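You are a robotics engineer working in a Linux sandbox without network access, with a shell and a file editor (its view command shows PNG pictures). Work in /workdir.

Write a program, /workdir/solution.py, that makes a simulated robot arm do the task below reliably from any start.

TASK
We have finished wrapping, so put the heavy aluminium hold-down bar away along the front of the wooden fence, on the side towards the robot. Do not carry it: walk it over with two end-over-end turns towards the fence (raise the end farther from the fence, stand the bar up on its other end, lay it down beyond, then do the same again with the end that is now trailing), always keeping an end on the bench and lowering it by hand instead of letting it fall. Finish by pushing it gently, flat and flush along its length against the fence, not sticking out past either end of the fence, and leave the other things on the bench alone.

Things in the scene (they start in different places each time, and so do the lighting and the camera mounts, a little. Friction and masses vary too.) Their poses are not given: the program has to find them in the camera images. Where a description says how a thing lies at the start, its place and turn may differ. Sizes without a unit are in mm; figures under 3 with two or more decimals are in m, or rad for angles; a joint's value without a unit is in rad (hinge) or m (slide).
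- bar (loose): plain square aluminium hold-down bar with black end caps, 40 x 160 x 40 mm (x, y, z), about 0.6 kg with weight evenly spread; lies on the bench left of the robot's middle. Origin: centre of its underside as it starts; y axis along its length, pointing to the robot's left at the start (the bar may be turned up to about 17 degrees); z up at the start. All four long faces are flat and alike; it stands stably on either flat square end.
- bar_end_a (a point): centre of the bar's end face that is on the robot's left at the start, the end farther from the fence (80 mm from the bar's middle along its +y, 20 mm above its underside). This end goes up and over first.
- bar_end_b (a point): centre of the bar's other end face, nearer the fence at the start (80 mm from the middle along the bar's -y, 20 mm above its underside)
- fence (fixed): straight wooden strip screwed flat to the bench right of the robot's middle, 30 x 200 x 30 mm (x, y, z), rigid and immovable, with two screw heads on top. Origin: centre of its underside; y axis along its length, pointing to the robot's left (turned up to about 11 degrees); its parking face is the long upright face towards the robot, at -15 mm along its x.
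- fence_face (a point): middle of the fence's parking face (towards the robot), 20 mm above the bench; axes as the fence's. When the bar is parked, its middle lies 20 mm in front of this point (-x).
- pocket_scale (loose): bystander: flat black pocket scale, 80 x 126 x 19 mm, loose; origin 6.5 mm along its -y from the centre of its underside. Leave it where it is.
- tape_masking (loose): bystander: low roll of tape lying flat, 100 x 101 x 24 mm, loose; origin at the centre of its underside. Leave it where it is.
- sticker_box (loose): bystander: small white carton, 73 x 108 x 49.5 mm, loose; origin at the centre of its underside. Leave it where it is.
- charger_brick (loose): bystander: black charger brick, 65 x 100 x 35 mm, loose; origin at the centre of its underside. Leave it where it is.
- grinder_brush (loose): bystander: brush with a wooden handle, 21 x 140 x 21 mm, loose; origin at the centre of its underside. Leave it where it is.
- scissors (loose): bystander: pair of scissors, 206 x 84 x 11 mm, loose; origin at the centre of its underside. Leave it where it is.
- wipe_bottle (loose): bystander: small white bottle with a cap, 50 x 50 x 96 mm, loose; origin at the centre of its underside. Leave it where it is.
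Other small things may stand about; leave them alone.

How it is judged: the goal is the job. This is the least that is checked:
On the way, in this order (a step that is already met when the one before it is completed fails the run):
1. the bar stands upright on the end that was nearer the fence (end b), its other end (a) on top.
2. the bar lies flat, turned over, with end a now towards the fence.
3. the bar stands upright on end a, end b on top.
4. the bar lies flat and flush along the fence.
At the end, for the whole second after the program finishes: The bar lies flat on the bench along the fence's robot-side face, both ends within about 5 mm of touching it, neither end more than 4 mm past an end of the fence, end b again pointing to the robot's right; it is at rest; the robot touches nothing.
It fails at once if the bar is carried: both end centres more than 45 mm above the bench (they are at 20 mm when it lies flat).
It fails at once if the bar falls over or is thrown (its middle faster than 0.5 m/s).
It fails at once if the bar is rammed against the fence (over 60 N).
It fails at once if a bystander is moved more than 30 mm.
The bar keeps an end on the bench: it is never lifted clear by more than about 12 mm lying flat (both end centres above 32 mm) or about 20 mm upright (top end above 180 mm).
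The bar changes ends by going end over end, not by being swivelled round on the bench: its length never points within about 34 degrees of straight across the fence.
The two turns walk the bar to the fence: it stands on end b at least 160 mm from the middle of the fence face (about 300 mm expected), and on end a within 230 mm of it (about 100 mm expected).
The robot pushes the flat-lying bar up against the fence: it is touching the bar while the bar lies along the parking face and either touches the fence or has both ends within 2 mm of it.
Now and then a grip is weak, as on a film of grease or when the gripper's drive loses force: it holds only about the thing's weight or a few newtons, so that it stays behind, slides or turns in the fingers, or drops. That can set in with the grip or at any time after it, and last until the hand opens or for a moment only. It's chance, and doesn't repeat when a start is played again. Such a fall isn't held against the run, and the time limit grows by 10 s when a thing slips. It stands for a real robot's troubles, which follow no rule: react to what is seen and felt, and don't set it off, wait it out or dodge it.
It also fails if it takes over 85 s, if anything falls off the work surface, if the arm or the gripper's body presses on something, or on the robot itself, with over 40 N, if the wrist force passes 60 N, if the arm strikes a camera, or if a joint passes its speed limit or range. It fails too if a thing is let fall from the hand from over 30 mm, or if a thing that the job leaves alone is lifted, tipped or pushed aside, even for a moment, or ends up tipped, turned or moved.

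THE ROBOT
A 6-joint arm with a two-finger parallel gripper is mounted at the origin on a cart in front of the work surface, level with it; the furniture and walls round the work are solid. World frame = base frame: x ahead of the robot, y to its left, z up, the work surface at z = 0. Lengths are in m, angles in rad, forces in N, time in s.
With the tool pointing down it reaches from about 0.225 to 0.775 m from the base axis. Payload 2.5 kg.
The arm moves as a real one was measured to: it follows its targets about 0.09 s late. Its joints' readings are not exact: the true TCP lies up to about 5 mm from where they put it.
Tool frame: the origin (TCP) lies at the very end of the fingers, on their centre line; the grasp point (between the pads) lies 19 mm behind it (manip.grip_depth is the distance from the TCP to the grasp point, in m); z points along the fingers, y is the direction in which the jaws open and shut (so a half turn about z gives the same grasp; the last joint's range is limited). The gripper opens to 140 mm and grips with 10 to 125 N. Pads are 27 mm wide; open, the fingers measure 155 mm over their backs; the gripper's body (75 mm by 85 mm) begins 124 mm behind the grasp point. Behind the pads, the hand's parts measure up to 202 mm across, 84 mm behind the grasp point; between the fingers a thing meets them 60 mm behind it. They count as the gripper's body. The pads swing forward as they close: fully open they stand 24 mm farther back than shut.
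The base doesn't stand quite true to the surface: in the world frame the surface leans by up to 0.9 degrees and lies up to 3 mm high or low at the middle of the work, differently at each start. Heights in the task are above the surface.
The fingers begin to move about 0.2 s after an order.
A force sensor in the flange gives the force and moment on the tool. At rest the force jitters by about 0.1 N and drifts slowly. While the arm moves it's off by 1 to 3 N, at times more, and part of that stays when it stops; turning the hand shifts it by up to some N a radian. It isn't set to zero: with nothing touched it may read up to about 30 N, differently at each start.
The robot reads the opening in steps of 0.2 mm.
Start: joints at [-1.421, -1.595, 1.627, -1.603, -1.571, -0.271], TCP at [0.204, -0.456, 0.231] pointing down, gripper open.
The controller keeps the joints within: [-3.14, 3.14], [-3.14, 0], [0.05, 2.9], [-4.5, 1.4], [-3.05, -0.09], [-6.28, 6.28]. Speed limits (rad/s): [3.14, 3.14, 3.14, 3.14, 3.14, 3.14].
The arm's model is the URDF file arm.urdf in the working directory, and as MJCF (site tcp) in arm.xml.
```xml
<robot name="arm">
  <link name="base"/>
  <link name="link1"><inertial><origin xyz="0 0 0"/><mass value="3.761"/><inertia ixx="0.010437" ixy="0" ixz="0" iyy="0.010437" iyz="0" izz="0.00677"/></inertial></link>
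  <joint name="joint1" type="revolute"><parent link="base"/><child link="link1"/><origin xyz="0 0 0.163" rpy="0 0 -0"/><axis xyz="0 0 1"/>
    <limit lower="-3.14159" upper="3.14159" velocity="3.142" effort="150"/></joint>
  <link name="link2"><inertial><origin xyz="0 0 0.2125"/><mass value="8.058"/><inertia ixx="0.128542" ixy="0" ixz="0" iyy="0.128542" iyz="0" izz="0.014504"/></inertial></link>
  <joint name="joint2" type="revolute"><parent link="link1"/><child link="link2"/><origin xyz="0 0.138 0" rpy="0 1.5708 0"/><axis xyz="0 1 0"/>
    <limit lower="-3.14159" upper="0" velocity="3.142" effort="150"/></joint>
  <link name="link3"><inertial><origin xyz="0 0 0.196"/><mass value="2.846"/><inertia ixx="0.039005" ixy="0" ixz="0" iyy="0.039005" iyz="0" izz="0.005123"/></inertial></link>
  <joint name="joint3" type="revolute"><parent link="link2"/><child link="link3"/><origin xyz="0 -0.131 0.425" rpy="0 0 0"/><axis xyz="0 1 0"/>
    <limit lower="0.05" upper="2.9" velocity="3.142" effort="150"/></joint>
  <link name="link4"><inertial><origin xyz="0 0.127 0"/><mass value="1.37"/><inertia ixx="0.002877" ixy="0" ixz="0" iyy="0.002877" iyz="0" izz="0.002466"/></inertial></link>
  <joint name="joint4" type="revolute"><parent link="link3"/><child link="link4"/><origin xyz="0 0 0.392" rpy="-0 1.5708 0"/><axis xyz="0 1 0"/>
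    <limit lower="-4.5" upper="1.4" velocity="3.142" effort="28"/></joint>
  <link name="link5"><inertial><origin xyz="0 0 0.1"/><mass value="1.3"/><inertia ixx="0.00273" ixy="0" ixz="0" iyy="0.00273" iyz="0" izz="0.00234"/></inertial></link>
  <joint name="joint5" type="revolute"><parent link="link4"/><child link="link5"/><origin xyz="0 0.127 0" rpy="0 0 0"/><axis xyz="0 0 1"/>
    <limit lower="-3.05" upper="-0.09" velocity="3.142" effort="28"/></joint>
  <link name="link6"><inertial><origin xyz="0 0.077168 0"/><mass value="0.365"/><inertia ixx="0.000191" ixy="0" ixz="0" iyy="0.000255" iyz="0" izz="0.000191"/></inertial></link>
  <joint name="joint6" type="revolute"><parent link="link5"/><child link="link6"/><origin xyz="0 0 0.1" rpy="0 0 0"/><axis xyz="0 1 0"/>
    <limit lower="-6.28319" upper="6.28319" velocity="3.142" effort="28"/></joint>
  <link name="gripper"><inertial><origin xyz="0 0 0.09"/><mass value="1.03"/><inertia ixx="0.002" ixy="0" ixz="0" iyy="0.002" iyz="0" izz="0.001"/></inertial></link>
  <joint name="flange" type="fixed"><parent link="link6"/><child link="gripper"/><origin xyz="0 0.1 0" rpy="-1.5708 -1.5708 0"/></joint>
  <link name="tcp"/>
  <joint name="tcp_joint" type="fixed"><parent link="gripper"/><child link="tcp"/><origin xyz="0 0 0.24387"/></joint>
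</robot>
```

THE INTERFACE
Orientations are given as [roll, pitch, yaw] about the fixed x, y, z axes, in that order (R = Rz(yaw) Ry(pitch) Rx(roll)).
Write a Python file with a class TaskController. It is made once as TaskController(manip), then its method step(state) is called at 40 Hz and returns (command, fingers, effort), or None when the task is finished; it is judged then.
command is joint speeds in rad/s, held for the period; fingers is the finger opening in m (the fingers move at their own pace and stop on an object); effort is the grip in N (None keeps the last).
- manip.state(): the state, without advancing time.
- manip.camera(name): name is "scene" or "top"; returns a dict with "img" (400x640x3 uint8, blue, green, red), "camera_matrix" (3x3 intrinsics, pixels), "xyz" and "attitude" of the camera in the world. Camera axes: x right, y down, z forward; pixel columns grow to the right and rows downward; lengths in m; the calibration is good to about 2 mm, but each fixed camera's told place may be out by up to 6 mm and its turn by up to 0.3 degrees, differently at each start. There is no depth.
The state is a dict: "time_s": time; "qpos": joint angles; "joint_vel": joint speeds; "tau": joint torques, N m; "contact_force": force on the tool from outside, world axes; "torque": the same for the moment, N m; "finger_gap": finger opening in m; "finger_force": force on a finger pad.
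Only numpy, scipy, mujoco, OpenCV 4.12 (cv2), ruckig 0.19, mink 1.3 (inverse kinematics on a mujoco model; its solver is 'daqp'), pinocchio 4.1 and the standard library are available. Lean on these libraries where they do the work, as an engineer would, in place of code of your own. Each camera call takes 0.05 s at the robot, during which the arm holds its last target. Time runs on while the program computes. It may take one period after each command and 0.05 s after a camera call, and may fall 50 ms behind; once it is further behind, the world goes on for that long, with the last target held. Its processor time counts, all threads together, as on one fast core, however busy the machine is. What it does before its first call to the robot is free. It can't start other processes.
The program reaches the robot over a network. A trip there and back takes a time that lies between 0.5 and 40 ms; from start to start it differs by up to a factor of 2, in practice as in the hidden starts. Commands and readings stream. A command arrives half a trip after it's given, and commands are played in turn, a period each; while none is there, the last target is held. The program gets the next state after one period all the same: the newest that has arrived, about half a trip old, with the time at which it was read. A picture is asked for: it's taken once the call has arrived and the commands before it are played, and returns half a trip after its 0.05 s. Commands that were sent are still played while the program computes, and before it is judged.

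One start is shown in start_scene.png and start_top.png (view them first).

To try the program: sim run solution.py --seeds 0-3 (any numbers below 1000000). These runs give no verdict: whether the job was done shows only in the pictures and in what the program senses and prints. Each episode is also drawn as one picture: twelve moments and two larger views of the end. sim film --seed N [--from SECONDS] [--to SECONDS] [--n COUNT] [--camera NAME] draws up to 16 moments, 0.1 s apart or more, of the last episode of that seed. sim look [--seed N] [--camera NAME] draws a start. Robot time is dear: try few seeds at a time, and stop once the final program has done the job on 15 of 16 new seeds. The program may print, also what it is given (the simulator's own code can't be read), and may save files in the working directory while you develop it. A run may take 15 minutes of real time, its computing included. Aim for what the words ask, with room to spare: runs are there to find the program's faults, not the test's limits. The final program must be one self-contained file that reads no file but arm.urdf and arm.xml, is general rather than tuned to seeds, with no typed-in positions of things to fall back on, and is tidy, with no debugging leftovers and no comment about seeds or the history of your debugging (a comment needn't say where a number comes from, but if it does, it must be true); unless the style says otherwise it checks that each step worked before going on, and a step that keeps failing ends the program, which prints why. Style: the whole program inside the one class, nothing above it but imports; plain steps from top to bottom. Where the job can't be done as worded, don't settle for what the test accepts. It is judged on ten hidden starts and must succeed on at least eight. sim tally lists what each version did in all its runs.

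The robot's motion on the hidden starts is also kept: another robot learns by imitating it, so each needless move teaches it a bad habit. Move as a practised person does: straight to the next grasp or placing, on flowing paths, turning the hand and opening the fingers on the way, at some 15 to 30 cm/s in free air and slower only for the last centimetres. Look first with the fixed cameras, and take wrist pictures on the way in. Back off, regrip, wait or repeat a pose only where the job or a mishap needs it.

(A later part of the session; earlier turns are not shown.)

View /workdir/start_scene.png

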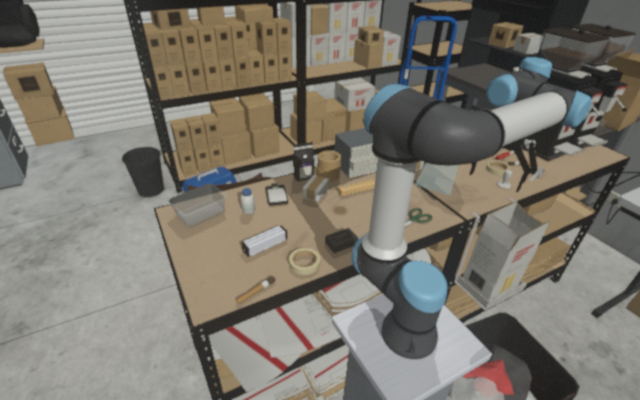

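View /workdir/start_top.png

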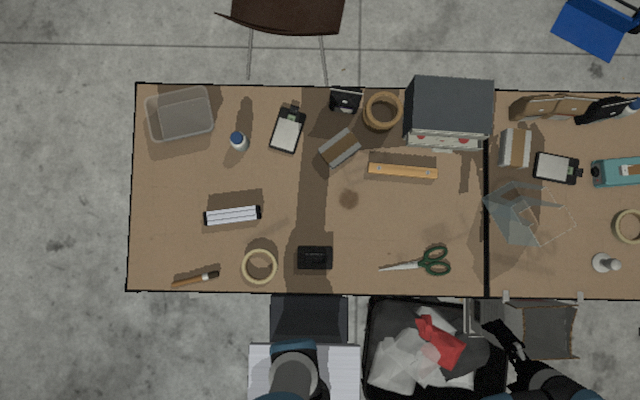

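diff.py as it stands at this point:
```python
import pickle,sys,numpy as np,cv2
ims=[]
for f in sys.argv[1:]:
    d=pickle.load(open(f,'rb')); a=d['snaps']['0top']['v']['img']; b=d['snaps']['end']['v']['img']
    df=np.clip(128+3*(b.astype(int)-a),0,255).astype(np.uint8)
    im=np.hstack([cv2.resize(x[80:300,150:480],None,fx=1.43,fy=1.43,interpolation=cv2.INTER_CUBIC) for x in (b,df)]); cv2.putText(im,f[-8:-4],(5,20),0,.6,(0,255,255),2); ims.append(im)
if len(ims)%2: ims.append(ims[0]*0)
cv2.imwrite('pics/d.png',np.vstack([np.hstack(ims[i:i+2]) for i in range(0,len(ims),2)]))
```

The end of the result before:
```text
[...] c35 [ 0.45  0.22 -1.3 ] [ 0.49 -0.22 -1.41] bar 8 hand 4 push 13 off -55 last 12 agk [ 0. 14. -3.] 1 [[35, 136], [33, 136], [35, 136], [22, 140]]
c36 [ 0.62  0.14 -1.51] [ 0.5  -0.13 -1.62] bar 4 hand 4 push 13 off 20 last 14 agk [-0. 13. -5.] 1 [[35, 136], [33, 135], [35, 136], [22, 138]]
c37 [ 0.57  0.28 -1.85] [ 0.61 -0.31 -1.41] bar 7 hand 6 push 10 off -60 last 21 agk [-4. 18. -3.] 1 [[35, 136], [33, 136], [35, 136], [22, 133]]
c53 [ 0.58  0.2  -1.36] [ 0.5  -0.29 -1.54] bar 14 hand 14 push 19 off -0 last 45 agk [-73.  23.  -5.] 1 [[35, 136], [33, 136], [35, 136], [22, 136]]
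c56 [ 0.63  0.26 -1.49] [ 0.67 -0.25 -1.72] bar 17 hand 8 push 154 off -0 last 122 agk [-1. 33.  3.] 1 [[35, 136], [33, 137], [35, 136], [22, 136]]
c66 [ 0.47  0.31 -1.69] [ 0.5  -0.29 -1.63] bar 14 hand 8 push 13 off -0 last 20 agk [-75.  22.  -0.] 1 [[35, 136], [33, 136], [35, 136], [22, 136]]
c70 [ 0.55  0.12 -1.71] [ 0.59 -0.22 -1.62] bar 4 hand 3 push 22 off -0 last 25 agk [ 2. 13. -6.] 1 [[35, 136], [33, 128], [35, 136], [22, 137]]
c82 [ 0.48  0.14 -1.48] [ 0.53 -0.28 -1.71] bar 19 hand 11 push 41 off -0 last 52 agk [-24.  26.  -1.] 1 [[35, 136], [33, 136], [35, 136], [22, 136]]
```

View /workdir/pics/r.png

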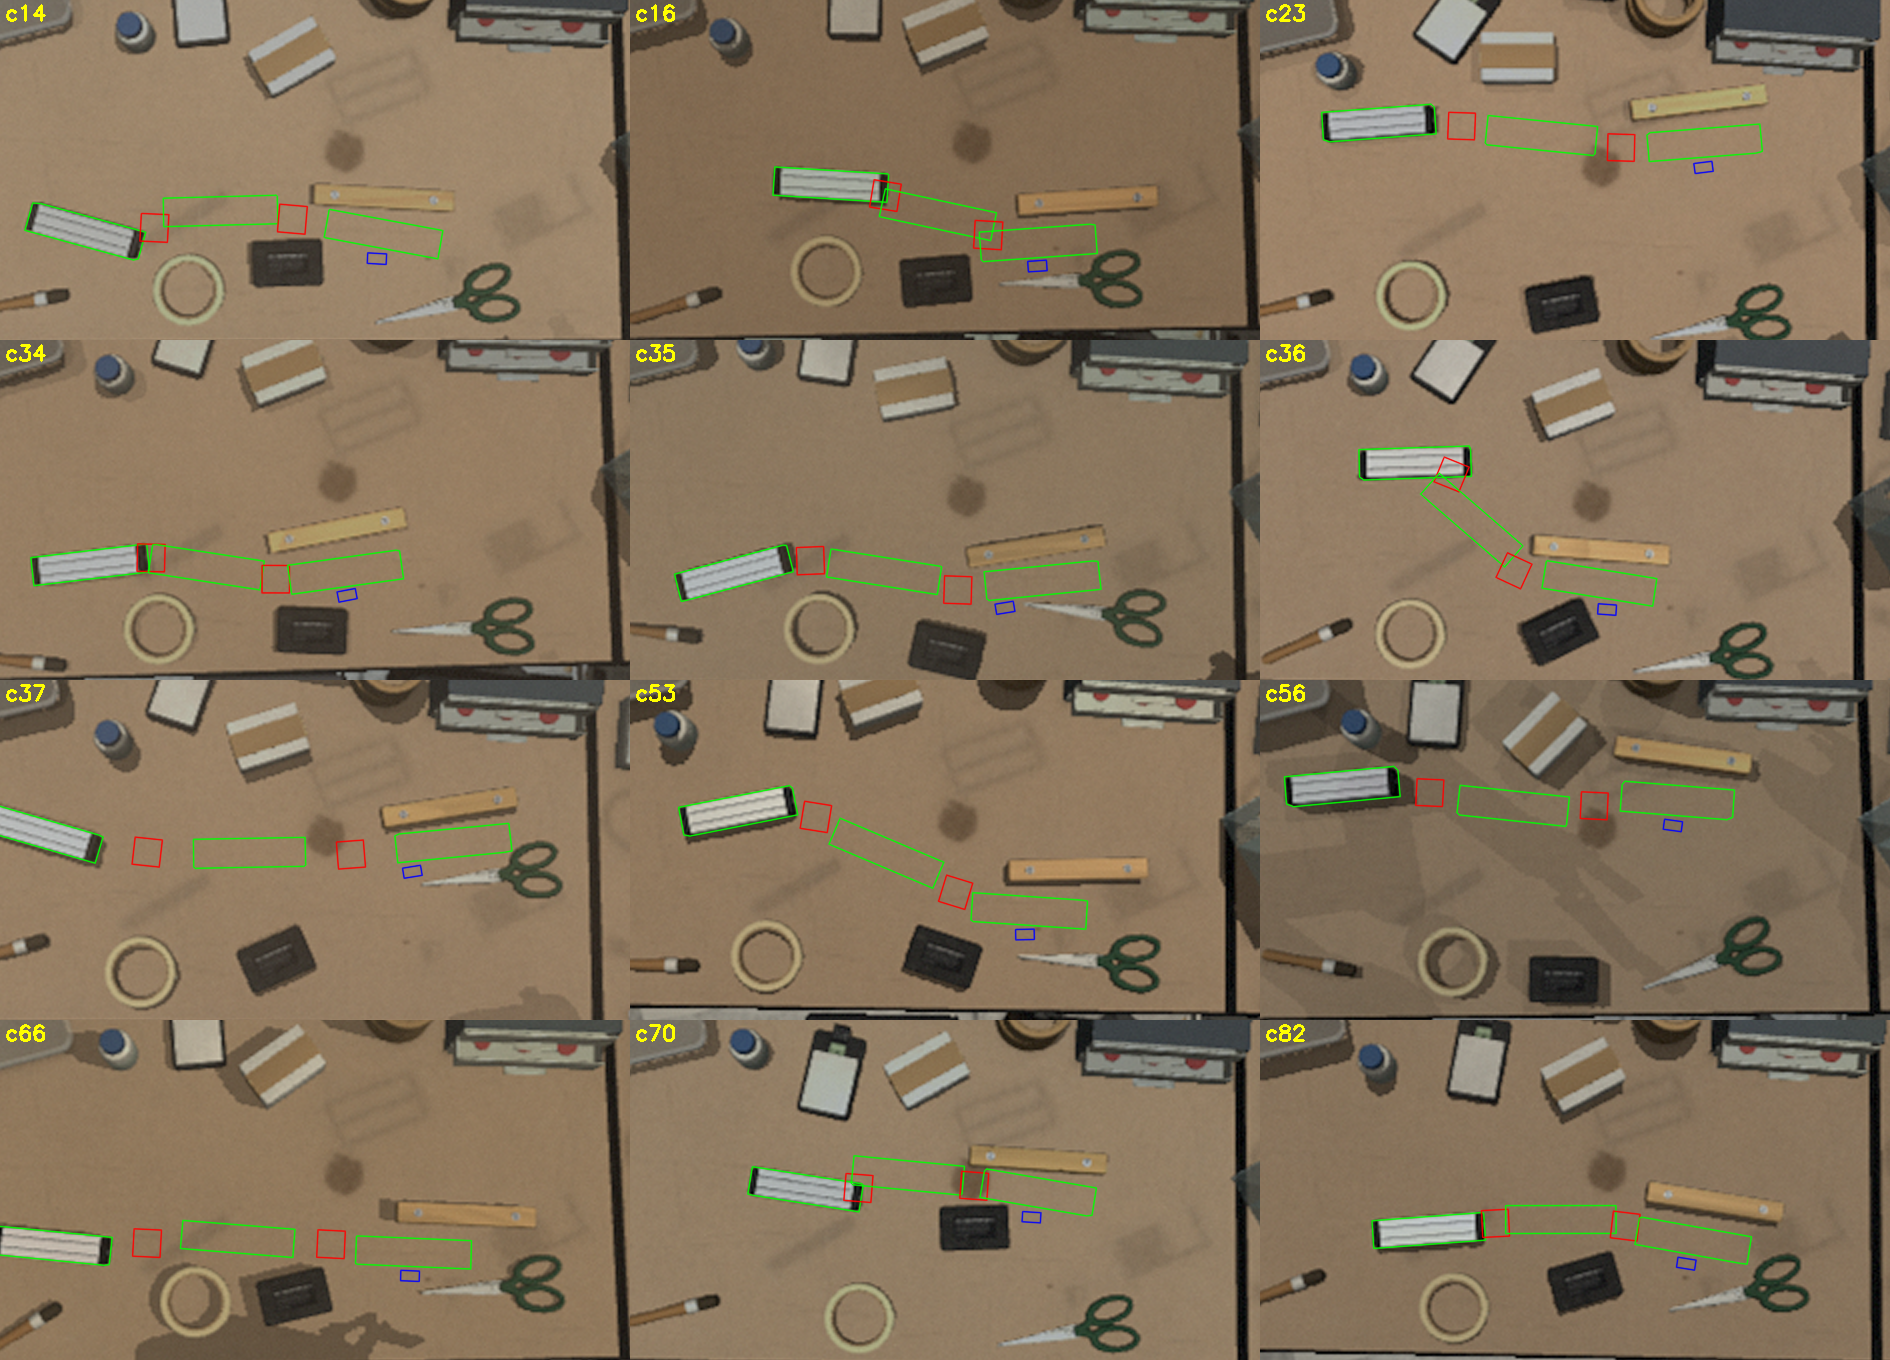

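```bash
cd /workdir && awk 'length>120' solution.py; rm logs/*; cat solution.py dbg_tail.py > dbg.py && sim run dbg.py --seeds 232,15 2>&1 | tail -40; python diff.py logs/*
```

View /workdir/pics/d.png

```text
seed 232: ran (30.71 s, 1.62 s of it while the program computed)
  peaks (forces smoothed over 0.04 s; joint_speed as a share of its limit): {'wrist_N': 13.88, 'joint_speed': 0.54}
  printed:
    5.3 flat [-2.9  1.1] shift [ 3.8 -0.5  0. ] z 34.0
    7.5 raised [0. 0.] pitch 90.5 exp 90.0 z 132.7
    13.2 flat [-2.1 -0.6] shift [ 6.8  1.2 -1.3] z 33.9
    15.2 flat [0.2 0. ] shift [ 5.9  1.4 -1.3] z 34.0
    17.4 raised [-0.  -0.5] pitch 87.6 exp 90.0 z 137.9
    22.8 flat [-2.4 -0.4] shift [ 8.6  1.1 -0.3] z 36.8
    27.0 lying [-0.  -0.1 -0. ]
    Parked: widest gap -0.1 mm, -0.0 mm off the fence's middle
    done at 27.0
    /workdir/logs/f5928.pkl
seed 15: ran (32.37 s, 2.84 s of it while the program computed)
  peaks (forces smoothed over 0.04 s; joint_speed as a share of its limit): {'wrist_N': 16.02, 'joint_speed': 0.53}
  printed:
    7.0 flat [-1.1  1.3] shift [ 1.9 -0.5  0. ] z 34.0
    9.2 raised [0.  0.1] pitch 92.5 exp 90.0 z 136.1
    14.9 flat [-1.   1.5] shift [ 3.  -2.1  0. ] z 32.4
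    16.9 flat [0.3 1.5] shift [ 2.3 -2.1  0. ] z 34.0
    19.1 raised [0.1 0.6] pitch 89.7 exp 90.0 z 131.3
    24.6 flat [-0.3  3.5] shift [ 3.1 -4.1 -2.1] z 32.6
    28.8 lying [-5.5  0.1  0.1]
    Parked: widest gap 0.2 mm, -5.5 mm off the fence's middle
    done at 28.8
    /workdir/logs/f4998.pkl
seed 15 drawn, picture: /workdir/pics/film_138_15.png
seed 232 drawn, picture: /workdir/pics/film_138_232.png
2 run
```

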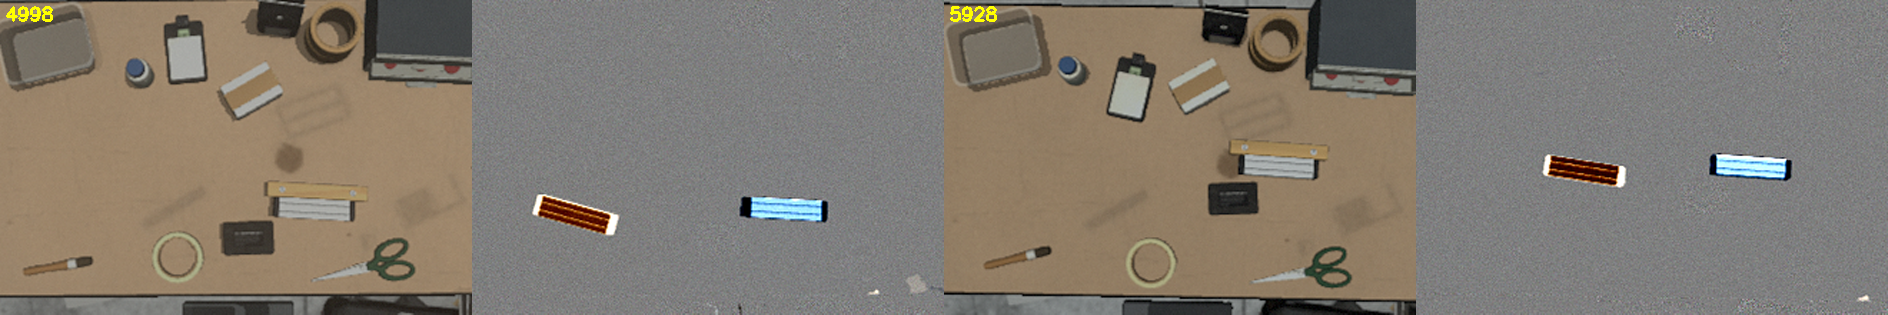

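```bash
cd /workdir && md5sum solution.py && sim run solution.py --seeds 300-307 2>&1 | tee final1.txt
```

```text
7ed36495af27de0b4f19d42c14e85b0e  solution.py
seed 300: ran (28.96 s, 1.74 s of it while the program computed)
  peaks (forces smoothed over 0.04 s; joint_speed as a share of its limit): {'wrist_N': 13.69, 'joint_speed': 0.55}
  printed:
    Parked: widest gap 1.0 mm, -8.4 mm off the fence's middle
seed 301: ran (30.81 s, 1.65 s of it while the program computed)
  peaks (forces smoothed over 0.04 s; joint_speed as a share of its limit): {'wrist_N': 16.95, 'joint_speed': 0.54}
  printed:
    The grip gives way 7 degrees into a swing
    Parked: widest gap 0.2 mm, 1.0 mm off the fence's middle
seed 302: ran (29.41 s, 1.85 s of it while the program computed)
  peaks (forces smoothed over 0.04 s; joint_speed as a share of its limit): {'wrist_N': 15.65, 'joint_speed': 0.54}
  printed:
    Parked: widest gap 0.2 mm, -4.6 mm off the fence's middle
seed 303: ran (30.28 s, 1.57 s of it while the program computed)
  peaks (forces smoothed over 0.04 s; joint_speed as a share of its limit): {'wrist_N': 13.78, 'joint_speed': 0.55}
  printed:
    The grip gives way 3 degrees into a swing
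    Parked: widest gap 0.3 mm, -2.8 mm off the fence's middle
seed 304: ran (38.71 s, 2.6 s of it while the program computed)
  peaks (forces smoothed over 0.04 s; joint_speed as a share of its limit): {'wrist_N': 20.34, 'joint_speed': 0.53}
  printed:
    Parked: widest gap 0.4 mm, 0.7 mm off the fence's middle
seed 305: ran (31.89 s, 0.4 s of it while the program computed)
  peaks (forces smoothed over 0.04 s; joint_speed as a share of its limit): {'wrist_N': 18.09, 'joint_speed': 0.54}
  printed:
    The grip gives way 3 degrees into a swing
    The grip gives way 3 degrees into a swing
    The bar is 7 degrees from resting; setting it down
    Parked: widest gap 0.5 mm, -7.6 mm off the fence's middle
seed 306: ran (27.98 s, 0.63 s of it while the program computed)
  peaks (forces smoothed over 0.04 s; joint_speed as a share of its limit): {'wrist_N': 14.33, 'joint_speed': 0.54}
  printed:
    Parked: widest gap 0.7 mm, -1.1 mm off the fence's middle
seed 307: ran (29.31 s, 1.43 s of it while the program computed)
  peaks (forces smoothed over 0.04 s; joint_speed as a share of its limit): {'wrist_N': 19.89, 'joint_speed': 0.58}
  printed:
    Parked: widest gap 0.2 mm, -7.4 mm off the fence's middle
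seed 300 drawn, picture: /workdir/pics/film_146_300.png
seed 301 drawn, picture: /workdir/pics/film_146_301.png
seed 302 drawn, picture: /workdir/pics/film_146_302.png
seed 303 drawn, picture: /workdir/pics/film_146_303.png
seed 304 drawn, picture: /workdir/pics/film_146_304.png
seed 305 drawn, picture: /workdir/pics/film_146_305.png
seed 306 drawn, picture: /workdir/pics/film_146_306.png
seed 307 drawn, picture: /workdir/pics/film_146_307.png
8 run
```

```bash
cd /workdir && sim run solution.py --seeds 308-315 2>&1 | tee final2.txt; sim film --seed 300 --n 2 --camera top; sim film --help; python -c "
import cv2,glob
for f in glob.glob('pics/part*300*')+['pics/film_146_300.png']: print(f,cv2.imread(f).shape)"
```

View /workdir/pics/film_146_305.png

```text
seed 308: ran (28.25 s, 1.05 s of it while the program computed)
  peaks (forces smoothed over 0.04 s; joint_speed as a share of its limit): {'wrist_N': 16.14, 'joint_speed': 0.54}
  printed:
    Parked: widest gap -0.0 mm, -0.5 mm off the fence's middle
seed 309: ran (29.08 s, 1.02 s of it while the program computed)
  peaks (forces smoothed over 0.04 s; joint_speed as a share of its limit): {'wrist_N': 13.17, 'joint_speed': 0.54}
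  printed:
    Parked: widest gap 0.2 mm, -1.6 mm off the fence's middle
seed 310: ran (27.64 s, 0.99 s of it while the program computed)
  peaks (forces smoothed over 0.04 s; joint_speed as a share of its limit): {'wrist_N': 15.52, 'joint_speed': 0.54}
  printed:
    Parked: widest gap 0.5 mm, -2.1 mm off the fence's middle
seed 311: ran (27.91 s, 0.98 s of it while the program computed)
  peaks (forces smoothed over 0.04 s; joint_speed as a share of its limit): {'wrist_N': 15.63, 'joint_speed': 0.55}
  printed:
    Parked: widest gap 0.9 mm, -4.0 mm off the fence's middle
seed 312: ran (28.2 s, 0.82 s of it while the program computed)
  peaks (forces smoothed over 0.04 s; joint_speed as a share of its limit): {'wrist_N': 15.4, 'joint_speed': 0.55}
  printed:
    Parked: widest gap 0.4 mm, 1.1 mm off the fence's middle
seed 313: ran (36.57 s, 1.62 s of it while the program computed)
  peaks (forces smoothed over 0.04 s; joint_speed as a share of its limit): {'wrist_N': 15.04, 'joint_speed': 0.55}
  printed:
    Parked: widest gap 0.9 mm, 2.3 mm off the fence's middle
seed 314: ran (28.54 s, 1.31 s of it while the program computed)
  peaks (forces smoothed over 0.04 s; joint_speed as a share of its limit): {'wrist_N': 15.28, 'joint_speed': 0.55}
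  printed:
    Parked: widest gap 0.6 mm, 2.3 mm off the fence's middle
seed 315: ran (32.7 s, 1.29 s of it while the program computed)
  peaks (forces smoothed over 0.04 s; joint_speed as a share of its limit): {'wrist_N': 17.37, 'joint_speed': 0.55}
  printed:
    The grip gives way 12 degrees into a swing
    The bar is not in the hand in quarter turn 1; looking for it
    Parked: widest gap 0.5 mm, -0.2 mm off the fence's middle
seed 308 drawn, picture: /workdir/pics/film_154_308.png
seed 309 drawn, picture: /workdir/pics/film_154_309.png
seed 310 drawn, picture: /workdir/pics/film_154_310.png
seed 311 drawn, picture: /workdir/pics/film_154_311.png
seed 312 drawn, picture: /workdir/pics/film_154_312.png
seed 313 drawn, picture: /workdir/pics/film_154_313.png
seed 314 drawn, picture: /workdir/pics/film_154_314.png
seed 315 drawn, picture: /workdir/pics/film_154_315.png
8 run
picture: /workdir/pics/part_3_300.png
usage: sim film [-h] [--seed SEED] [--from START] [--to STOP] [--n N]
                [--camera CAMERA]

options:
  -h, --help       show this help message and exit
  --seed SEED
  --from START
  --to STOP
  --n N
  --camera CAMERA
pics/part_3_300.png (450, 1200, 3)
pics/film_146_300.png (1125, 1200, 3)
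```

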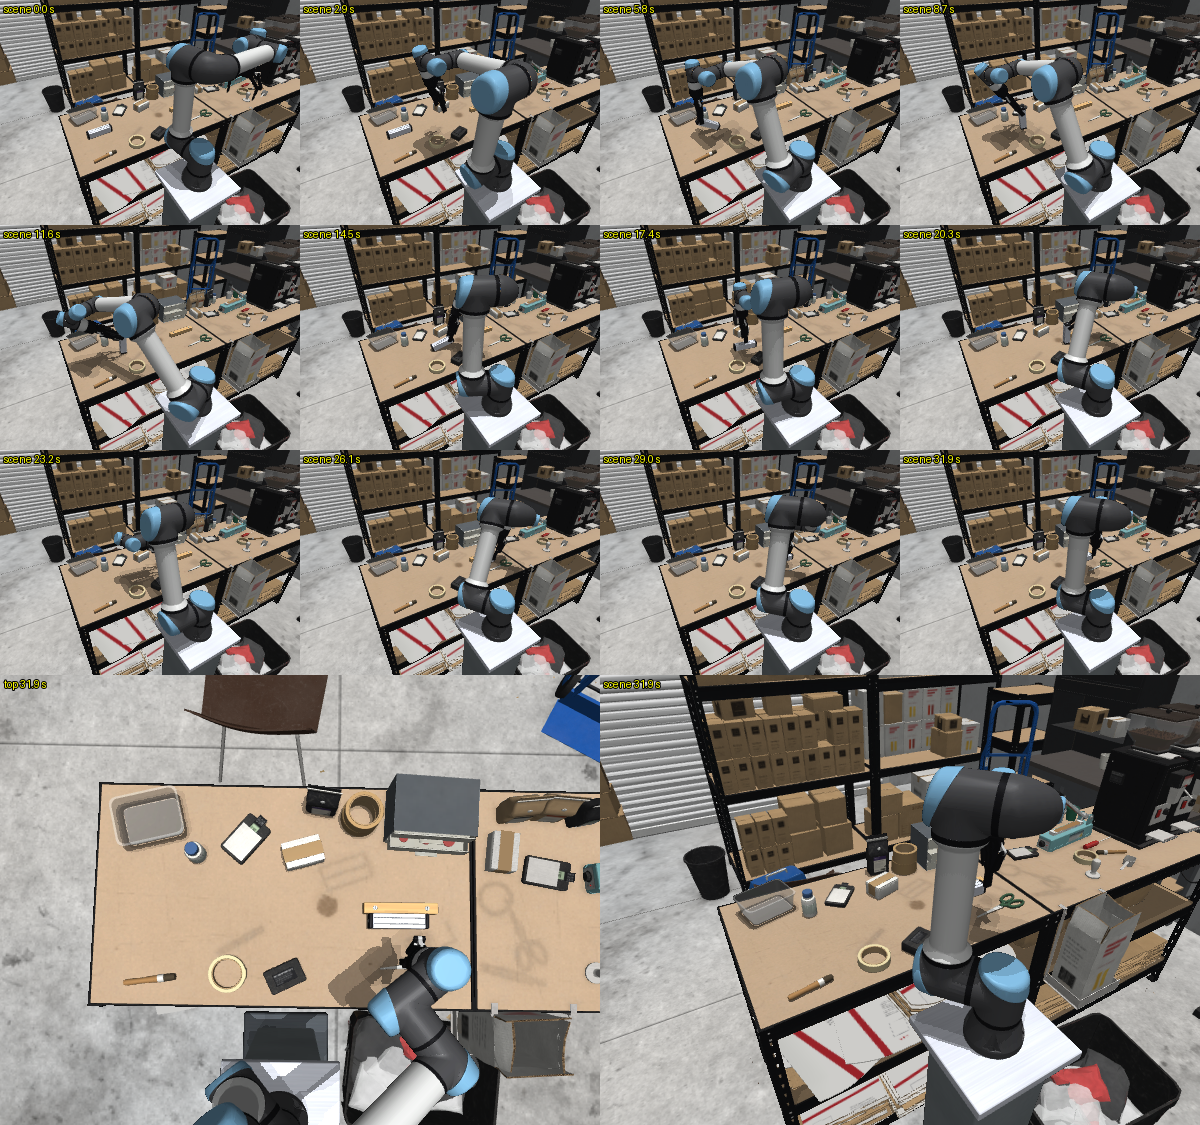

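```bash
cd /workdir && cat > fd.py <<'EOF'
import subprocess,cv2,numpy as np
ims=[]
for s in range(300,316):
    f=subprocess.run(f'sim film --seed {s} --n 2 --camera top',shell=True,capture_output=True,text=True).stdout.split()[-1]
    im=cv2.imread(f); a,b=im[:,:600],im[:,600:]
    df=np.clip(128+3*(b.astype(int)-a),0,255).astype(np.uint8)
    t=np.hstack([cv2.resize(x[130:345,110:500],None,fx=1.2,fy=1.2,interpolation=cv2.INTER_CUBIC) for x in (b,df)]); cv2.putText(t,str(s),(5,20),0,.7,(0,255,255),2); ims.append(t)
for j in (0,1): cv2.imwrite(f'pics/fd{j}.png',np.vstack([np.hstack(ims[i:i+2]) for i in range(8*j,8*j+8,2)]))
EOF
python fd.py; sim film --seed 315 --from 4.8 --to 9.5 --n 16; sim tally
```

View /workdir/pics/fd0.png

View /workdir/pics/fd1.png

```text
picture: /workdir/pics/part_20_315.png
versions 1-5: 109 runs
version 6, injA.py: 1 runs, on seeds 1; peak wrist force 22 N, highest fall 0 mm, largest shift of a thing to be left alone 0 mm
version 7, injA.py: 1 runs, on seeds 6; peak wrist force 63 N, highest fall 13 mm, largest shift of a thing to be left alone 0 mm
version 8, injB.py: 1 runs, on seeds 9; peak wrist force 13 N, highest fall 6 mm, largest shift of a thing to be left alone 0 mm
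version 9, dbg.py: 4 runs, on seeds 4,22-23,35; peak wrist force 40 N, highest fall 0 mm, largest shift of a thing to be left alone 0 mm
version 10, dbg.py: 3 runs, on seeds 4-5,17; peak wrist force 17 N, highest fall 0 mm, largest shift of a thing to be left alone 0 mm
version 11, injA.py: 1 runs, on seeds 10; peak wrist force 11 N, highest fall 21 mm, largest shift of a thing to be left alone 0 mm
version 12, injA.py: 1 runs, on seeds 28; peak wrist force 22 N, highest fall 0 mm, largest shift of a thing to be left alone 0 mm
version 13, solution.py: 8 runs, on seeds 100-107; peak wrist force 60 N, highest fall 0 mm, largest shift of a thing to be left alone 14 mm
version 14, dbg.py: 3 runs, on seeds 35,100-101; peak wrist force 19 N, highest fall 0 mm, largest shift of a thing to be left alone 0 mm
version 15, dbg.py: 4 runs, on seeds 35,100,231-232; peak wrist force 24 N, highest fall 0 mm, largest shift of a thing to be left alone 6 mm
version 16, dbg.py: 2 runs, on seeds 15,232; peak wrist force 16 N, highest fall 0 mm, largest shift of a thing to be left alone 0 mm
version 17, solution.py as it stands: 16 runs, on seeds 300-315; peak wrist force 20 N, highest fall 0 mm, largest shift of a thing to be left alone 0 mm
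```

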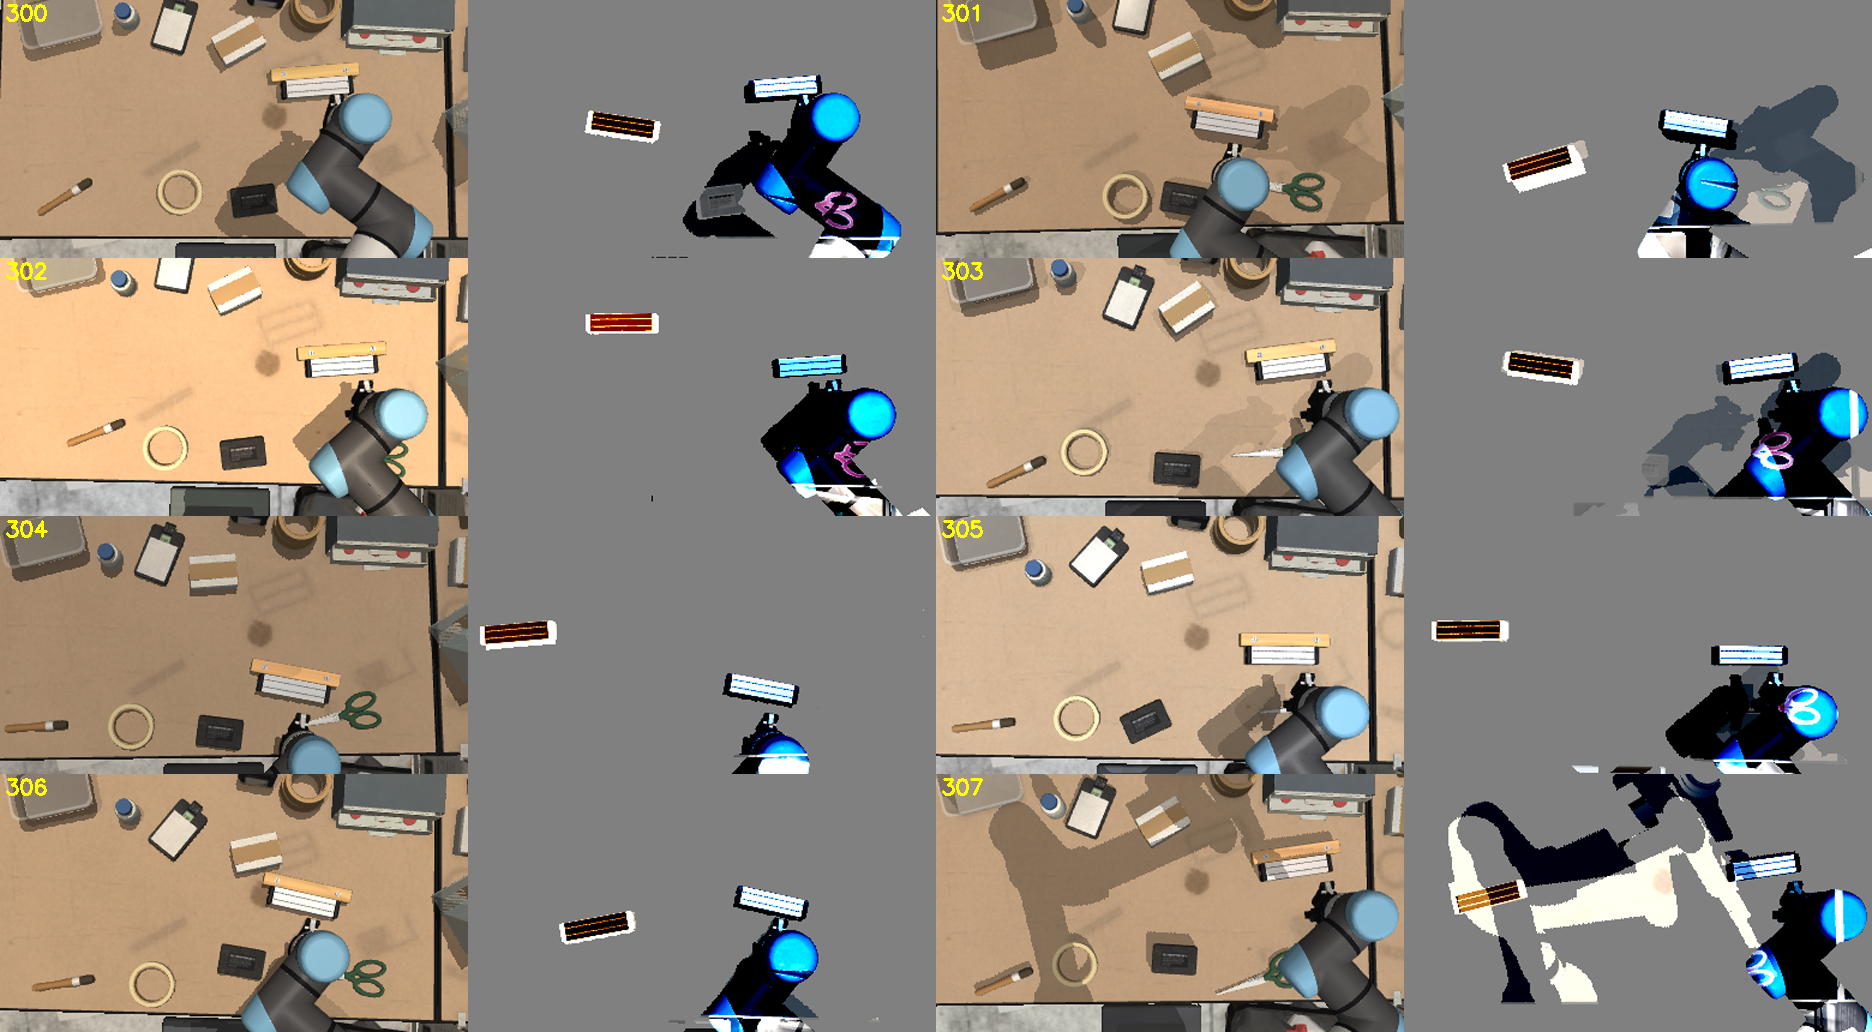

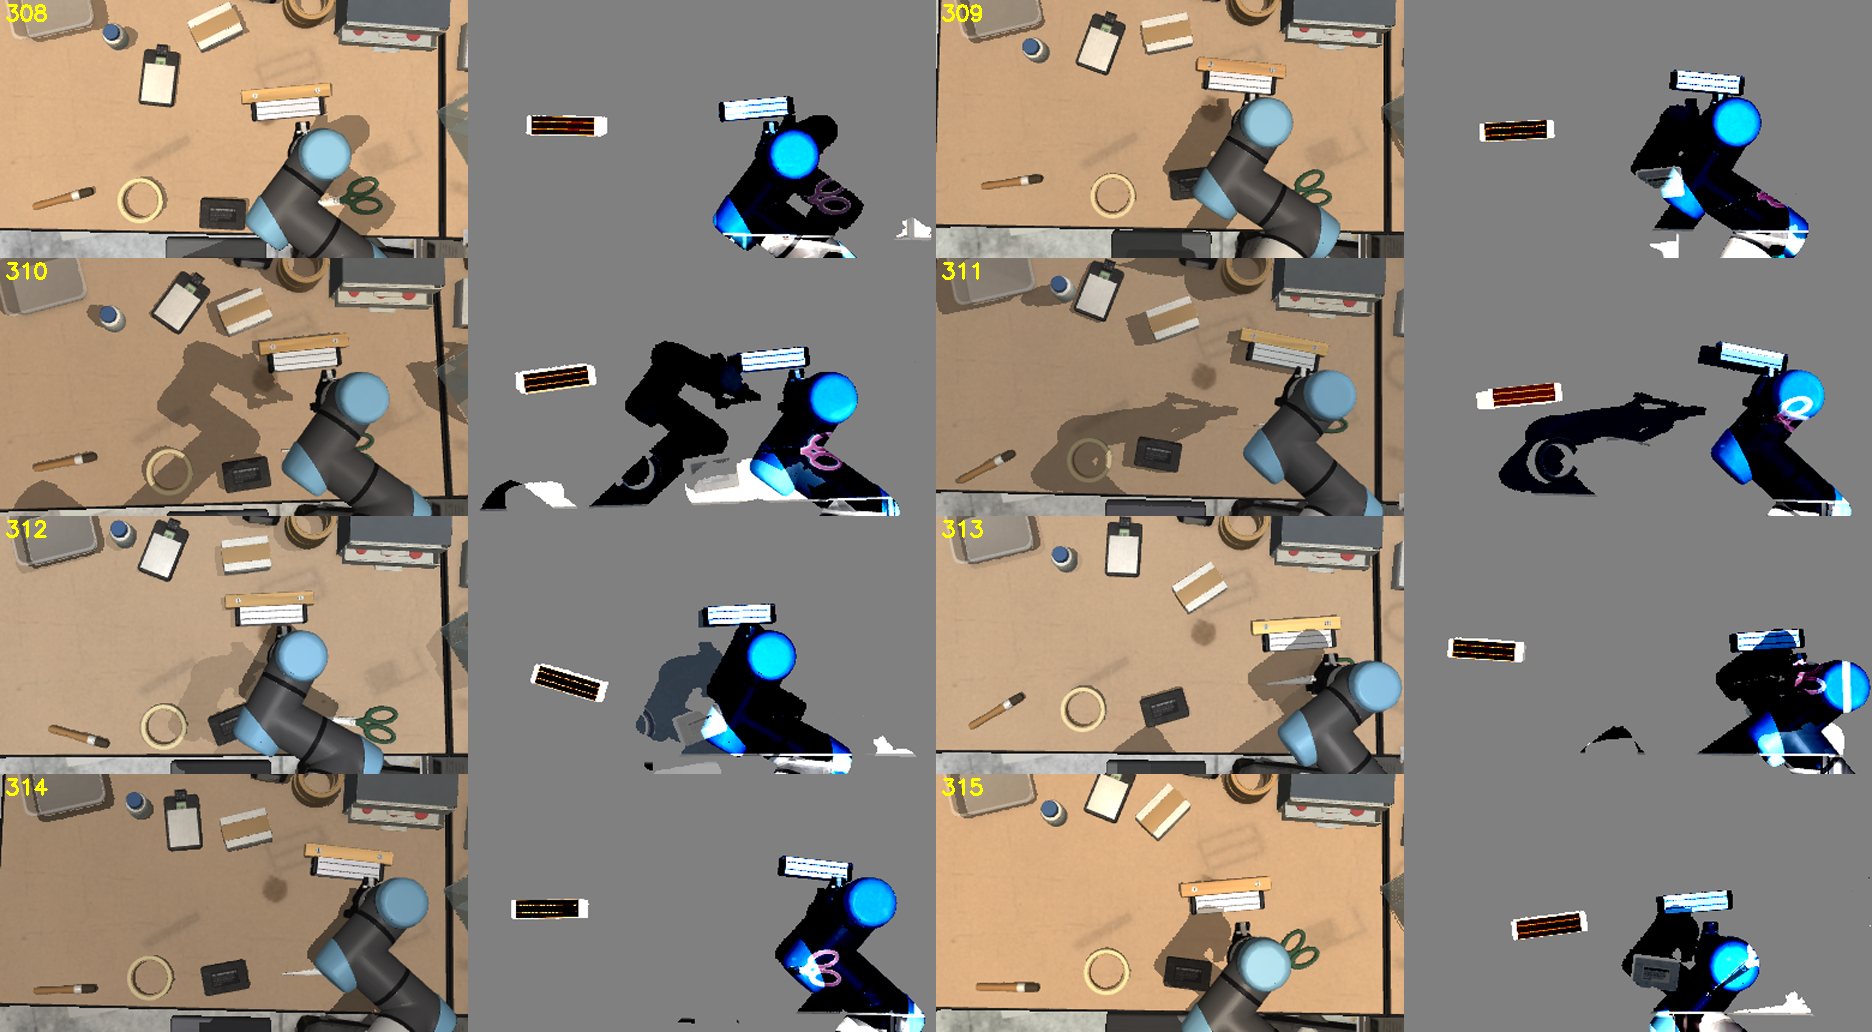

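View /workdir/pics/part_20_315.png

```bash
cd /workdir && md5sum solution.py; grep -n -i -E "seed|debug|pickle|open\(|todo" solution.py; wc -l solution.py; grep -n "print(" solution.py
```

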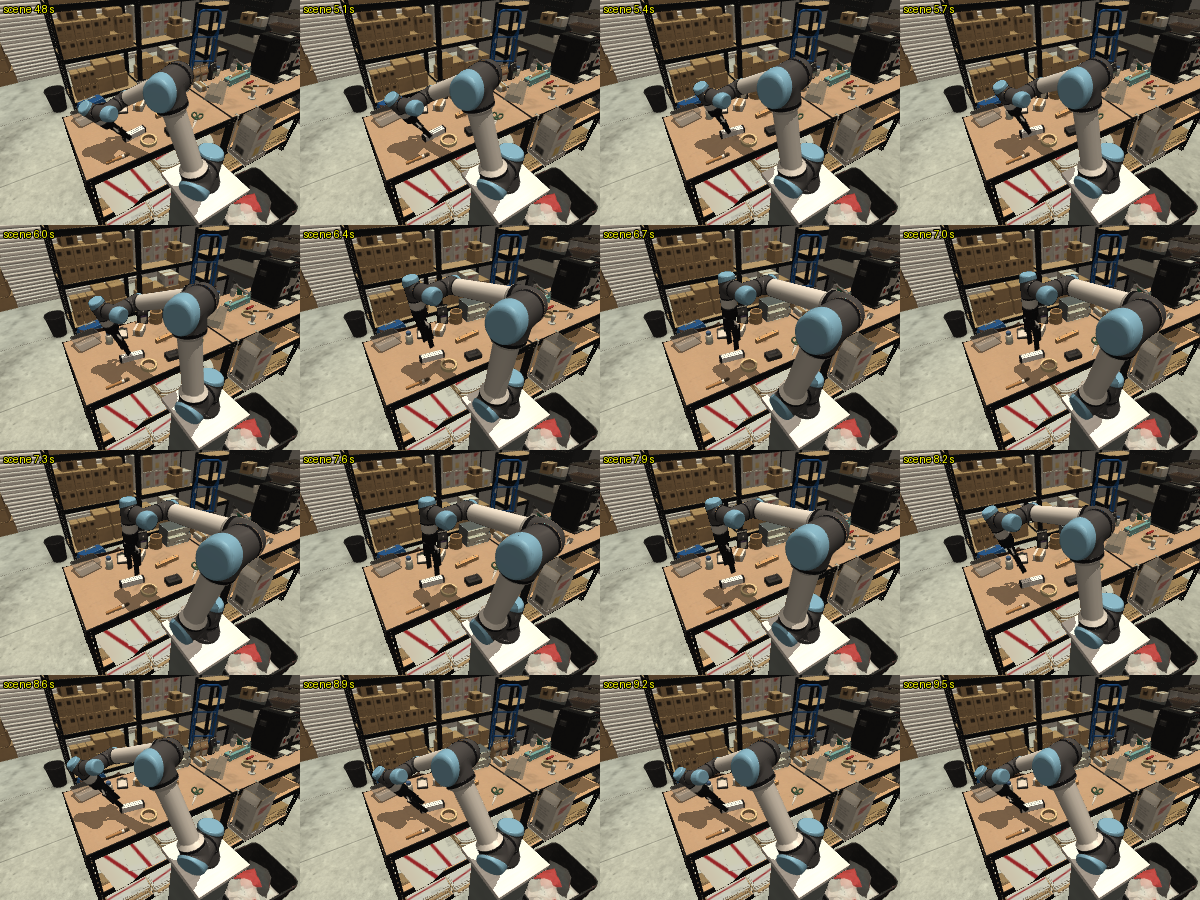

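```text
7ed36495af27de0b4f19d42c14e85b0e  solution.py
839 solution.py
69:            print("Stopped:", why)
101:                print(f"Parked: widest gap {1e3 * gap:.1f} mm, {1e3 * along:.1f} mm off the fence's middle")
132:        print(f"The bar is not in the hand in quarter turn {k + 1}; looking for it")
189:                print(f"{cause} {np.degrees(angle):.0f} degrees into a swing")
225:            print(f"The bar is {np.degrees(abs(rest - pitch)):.0f} degrees from resting; setting it down")
```

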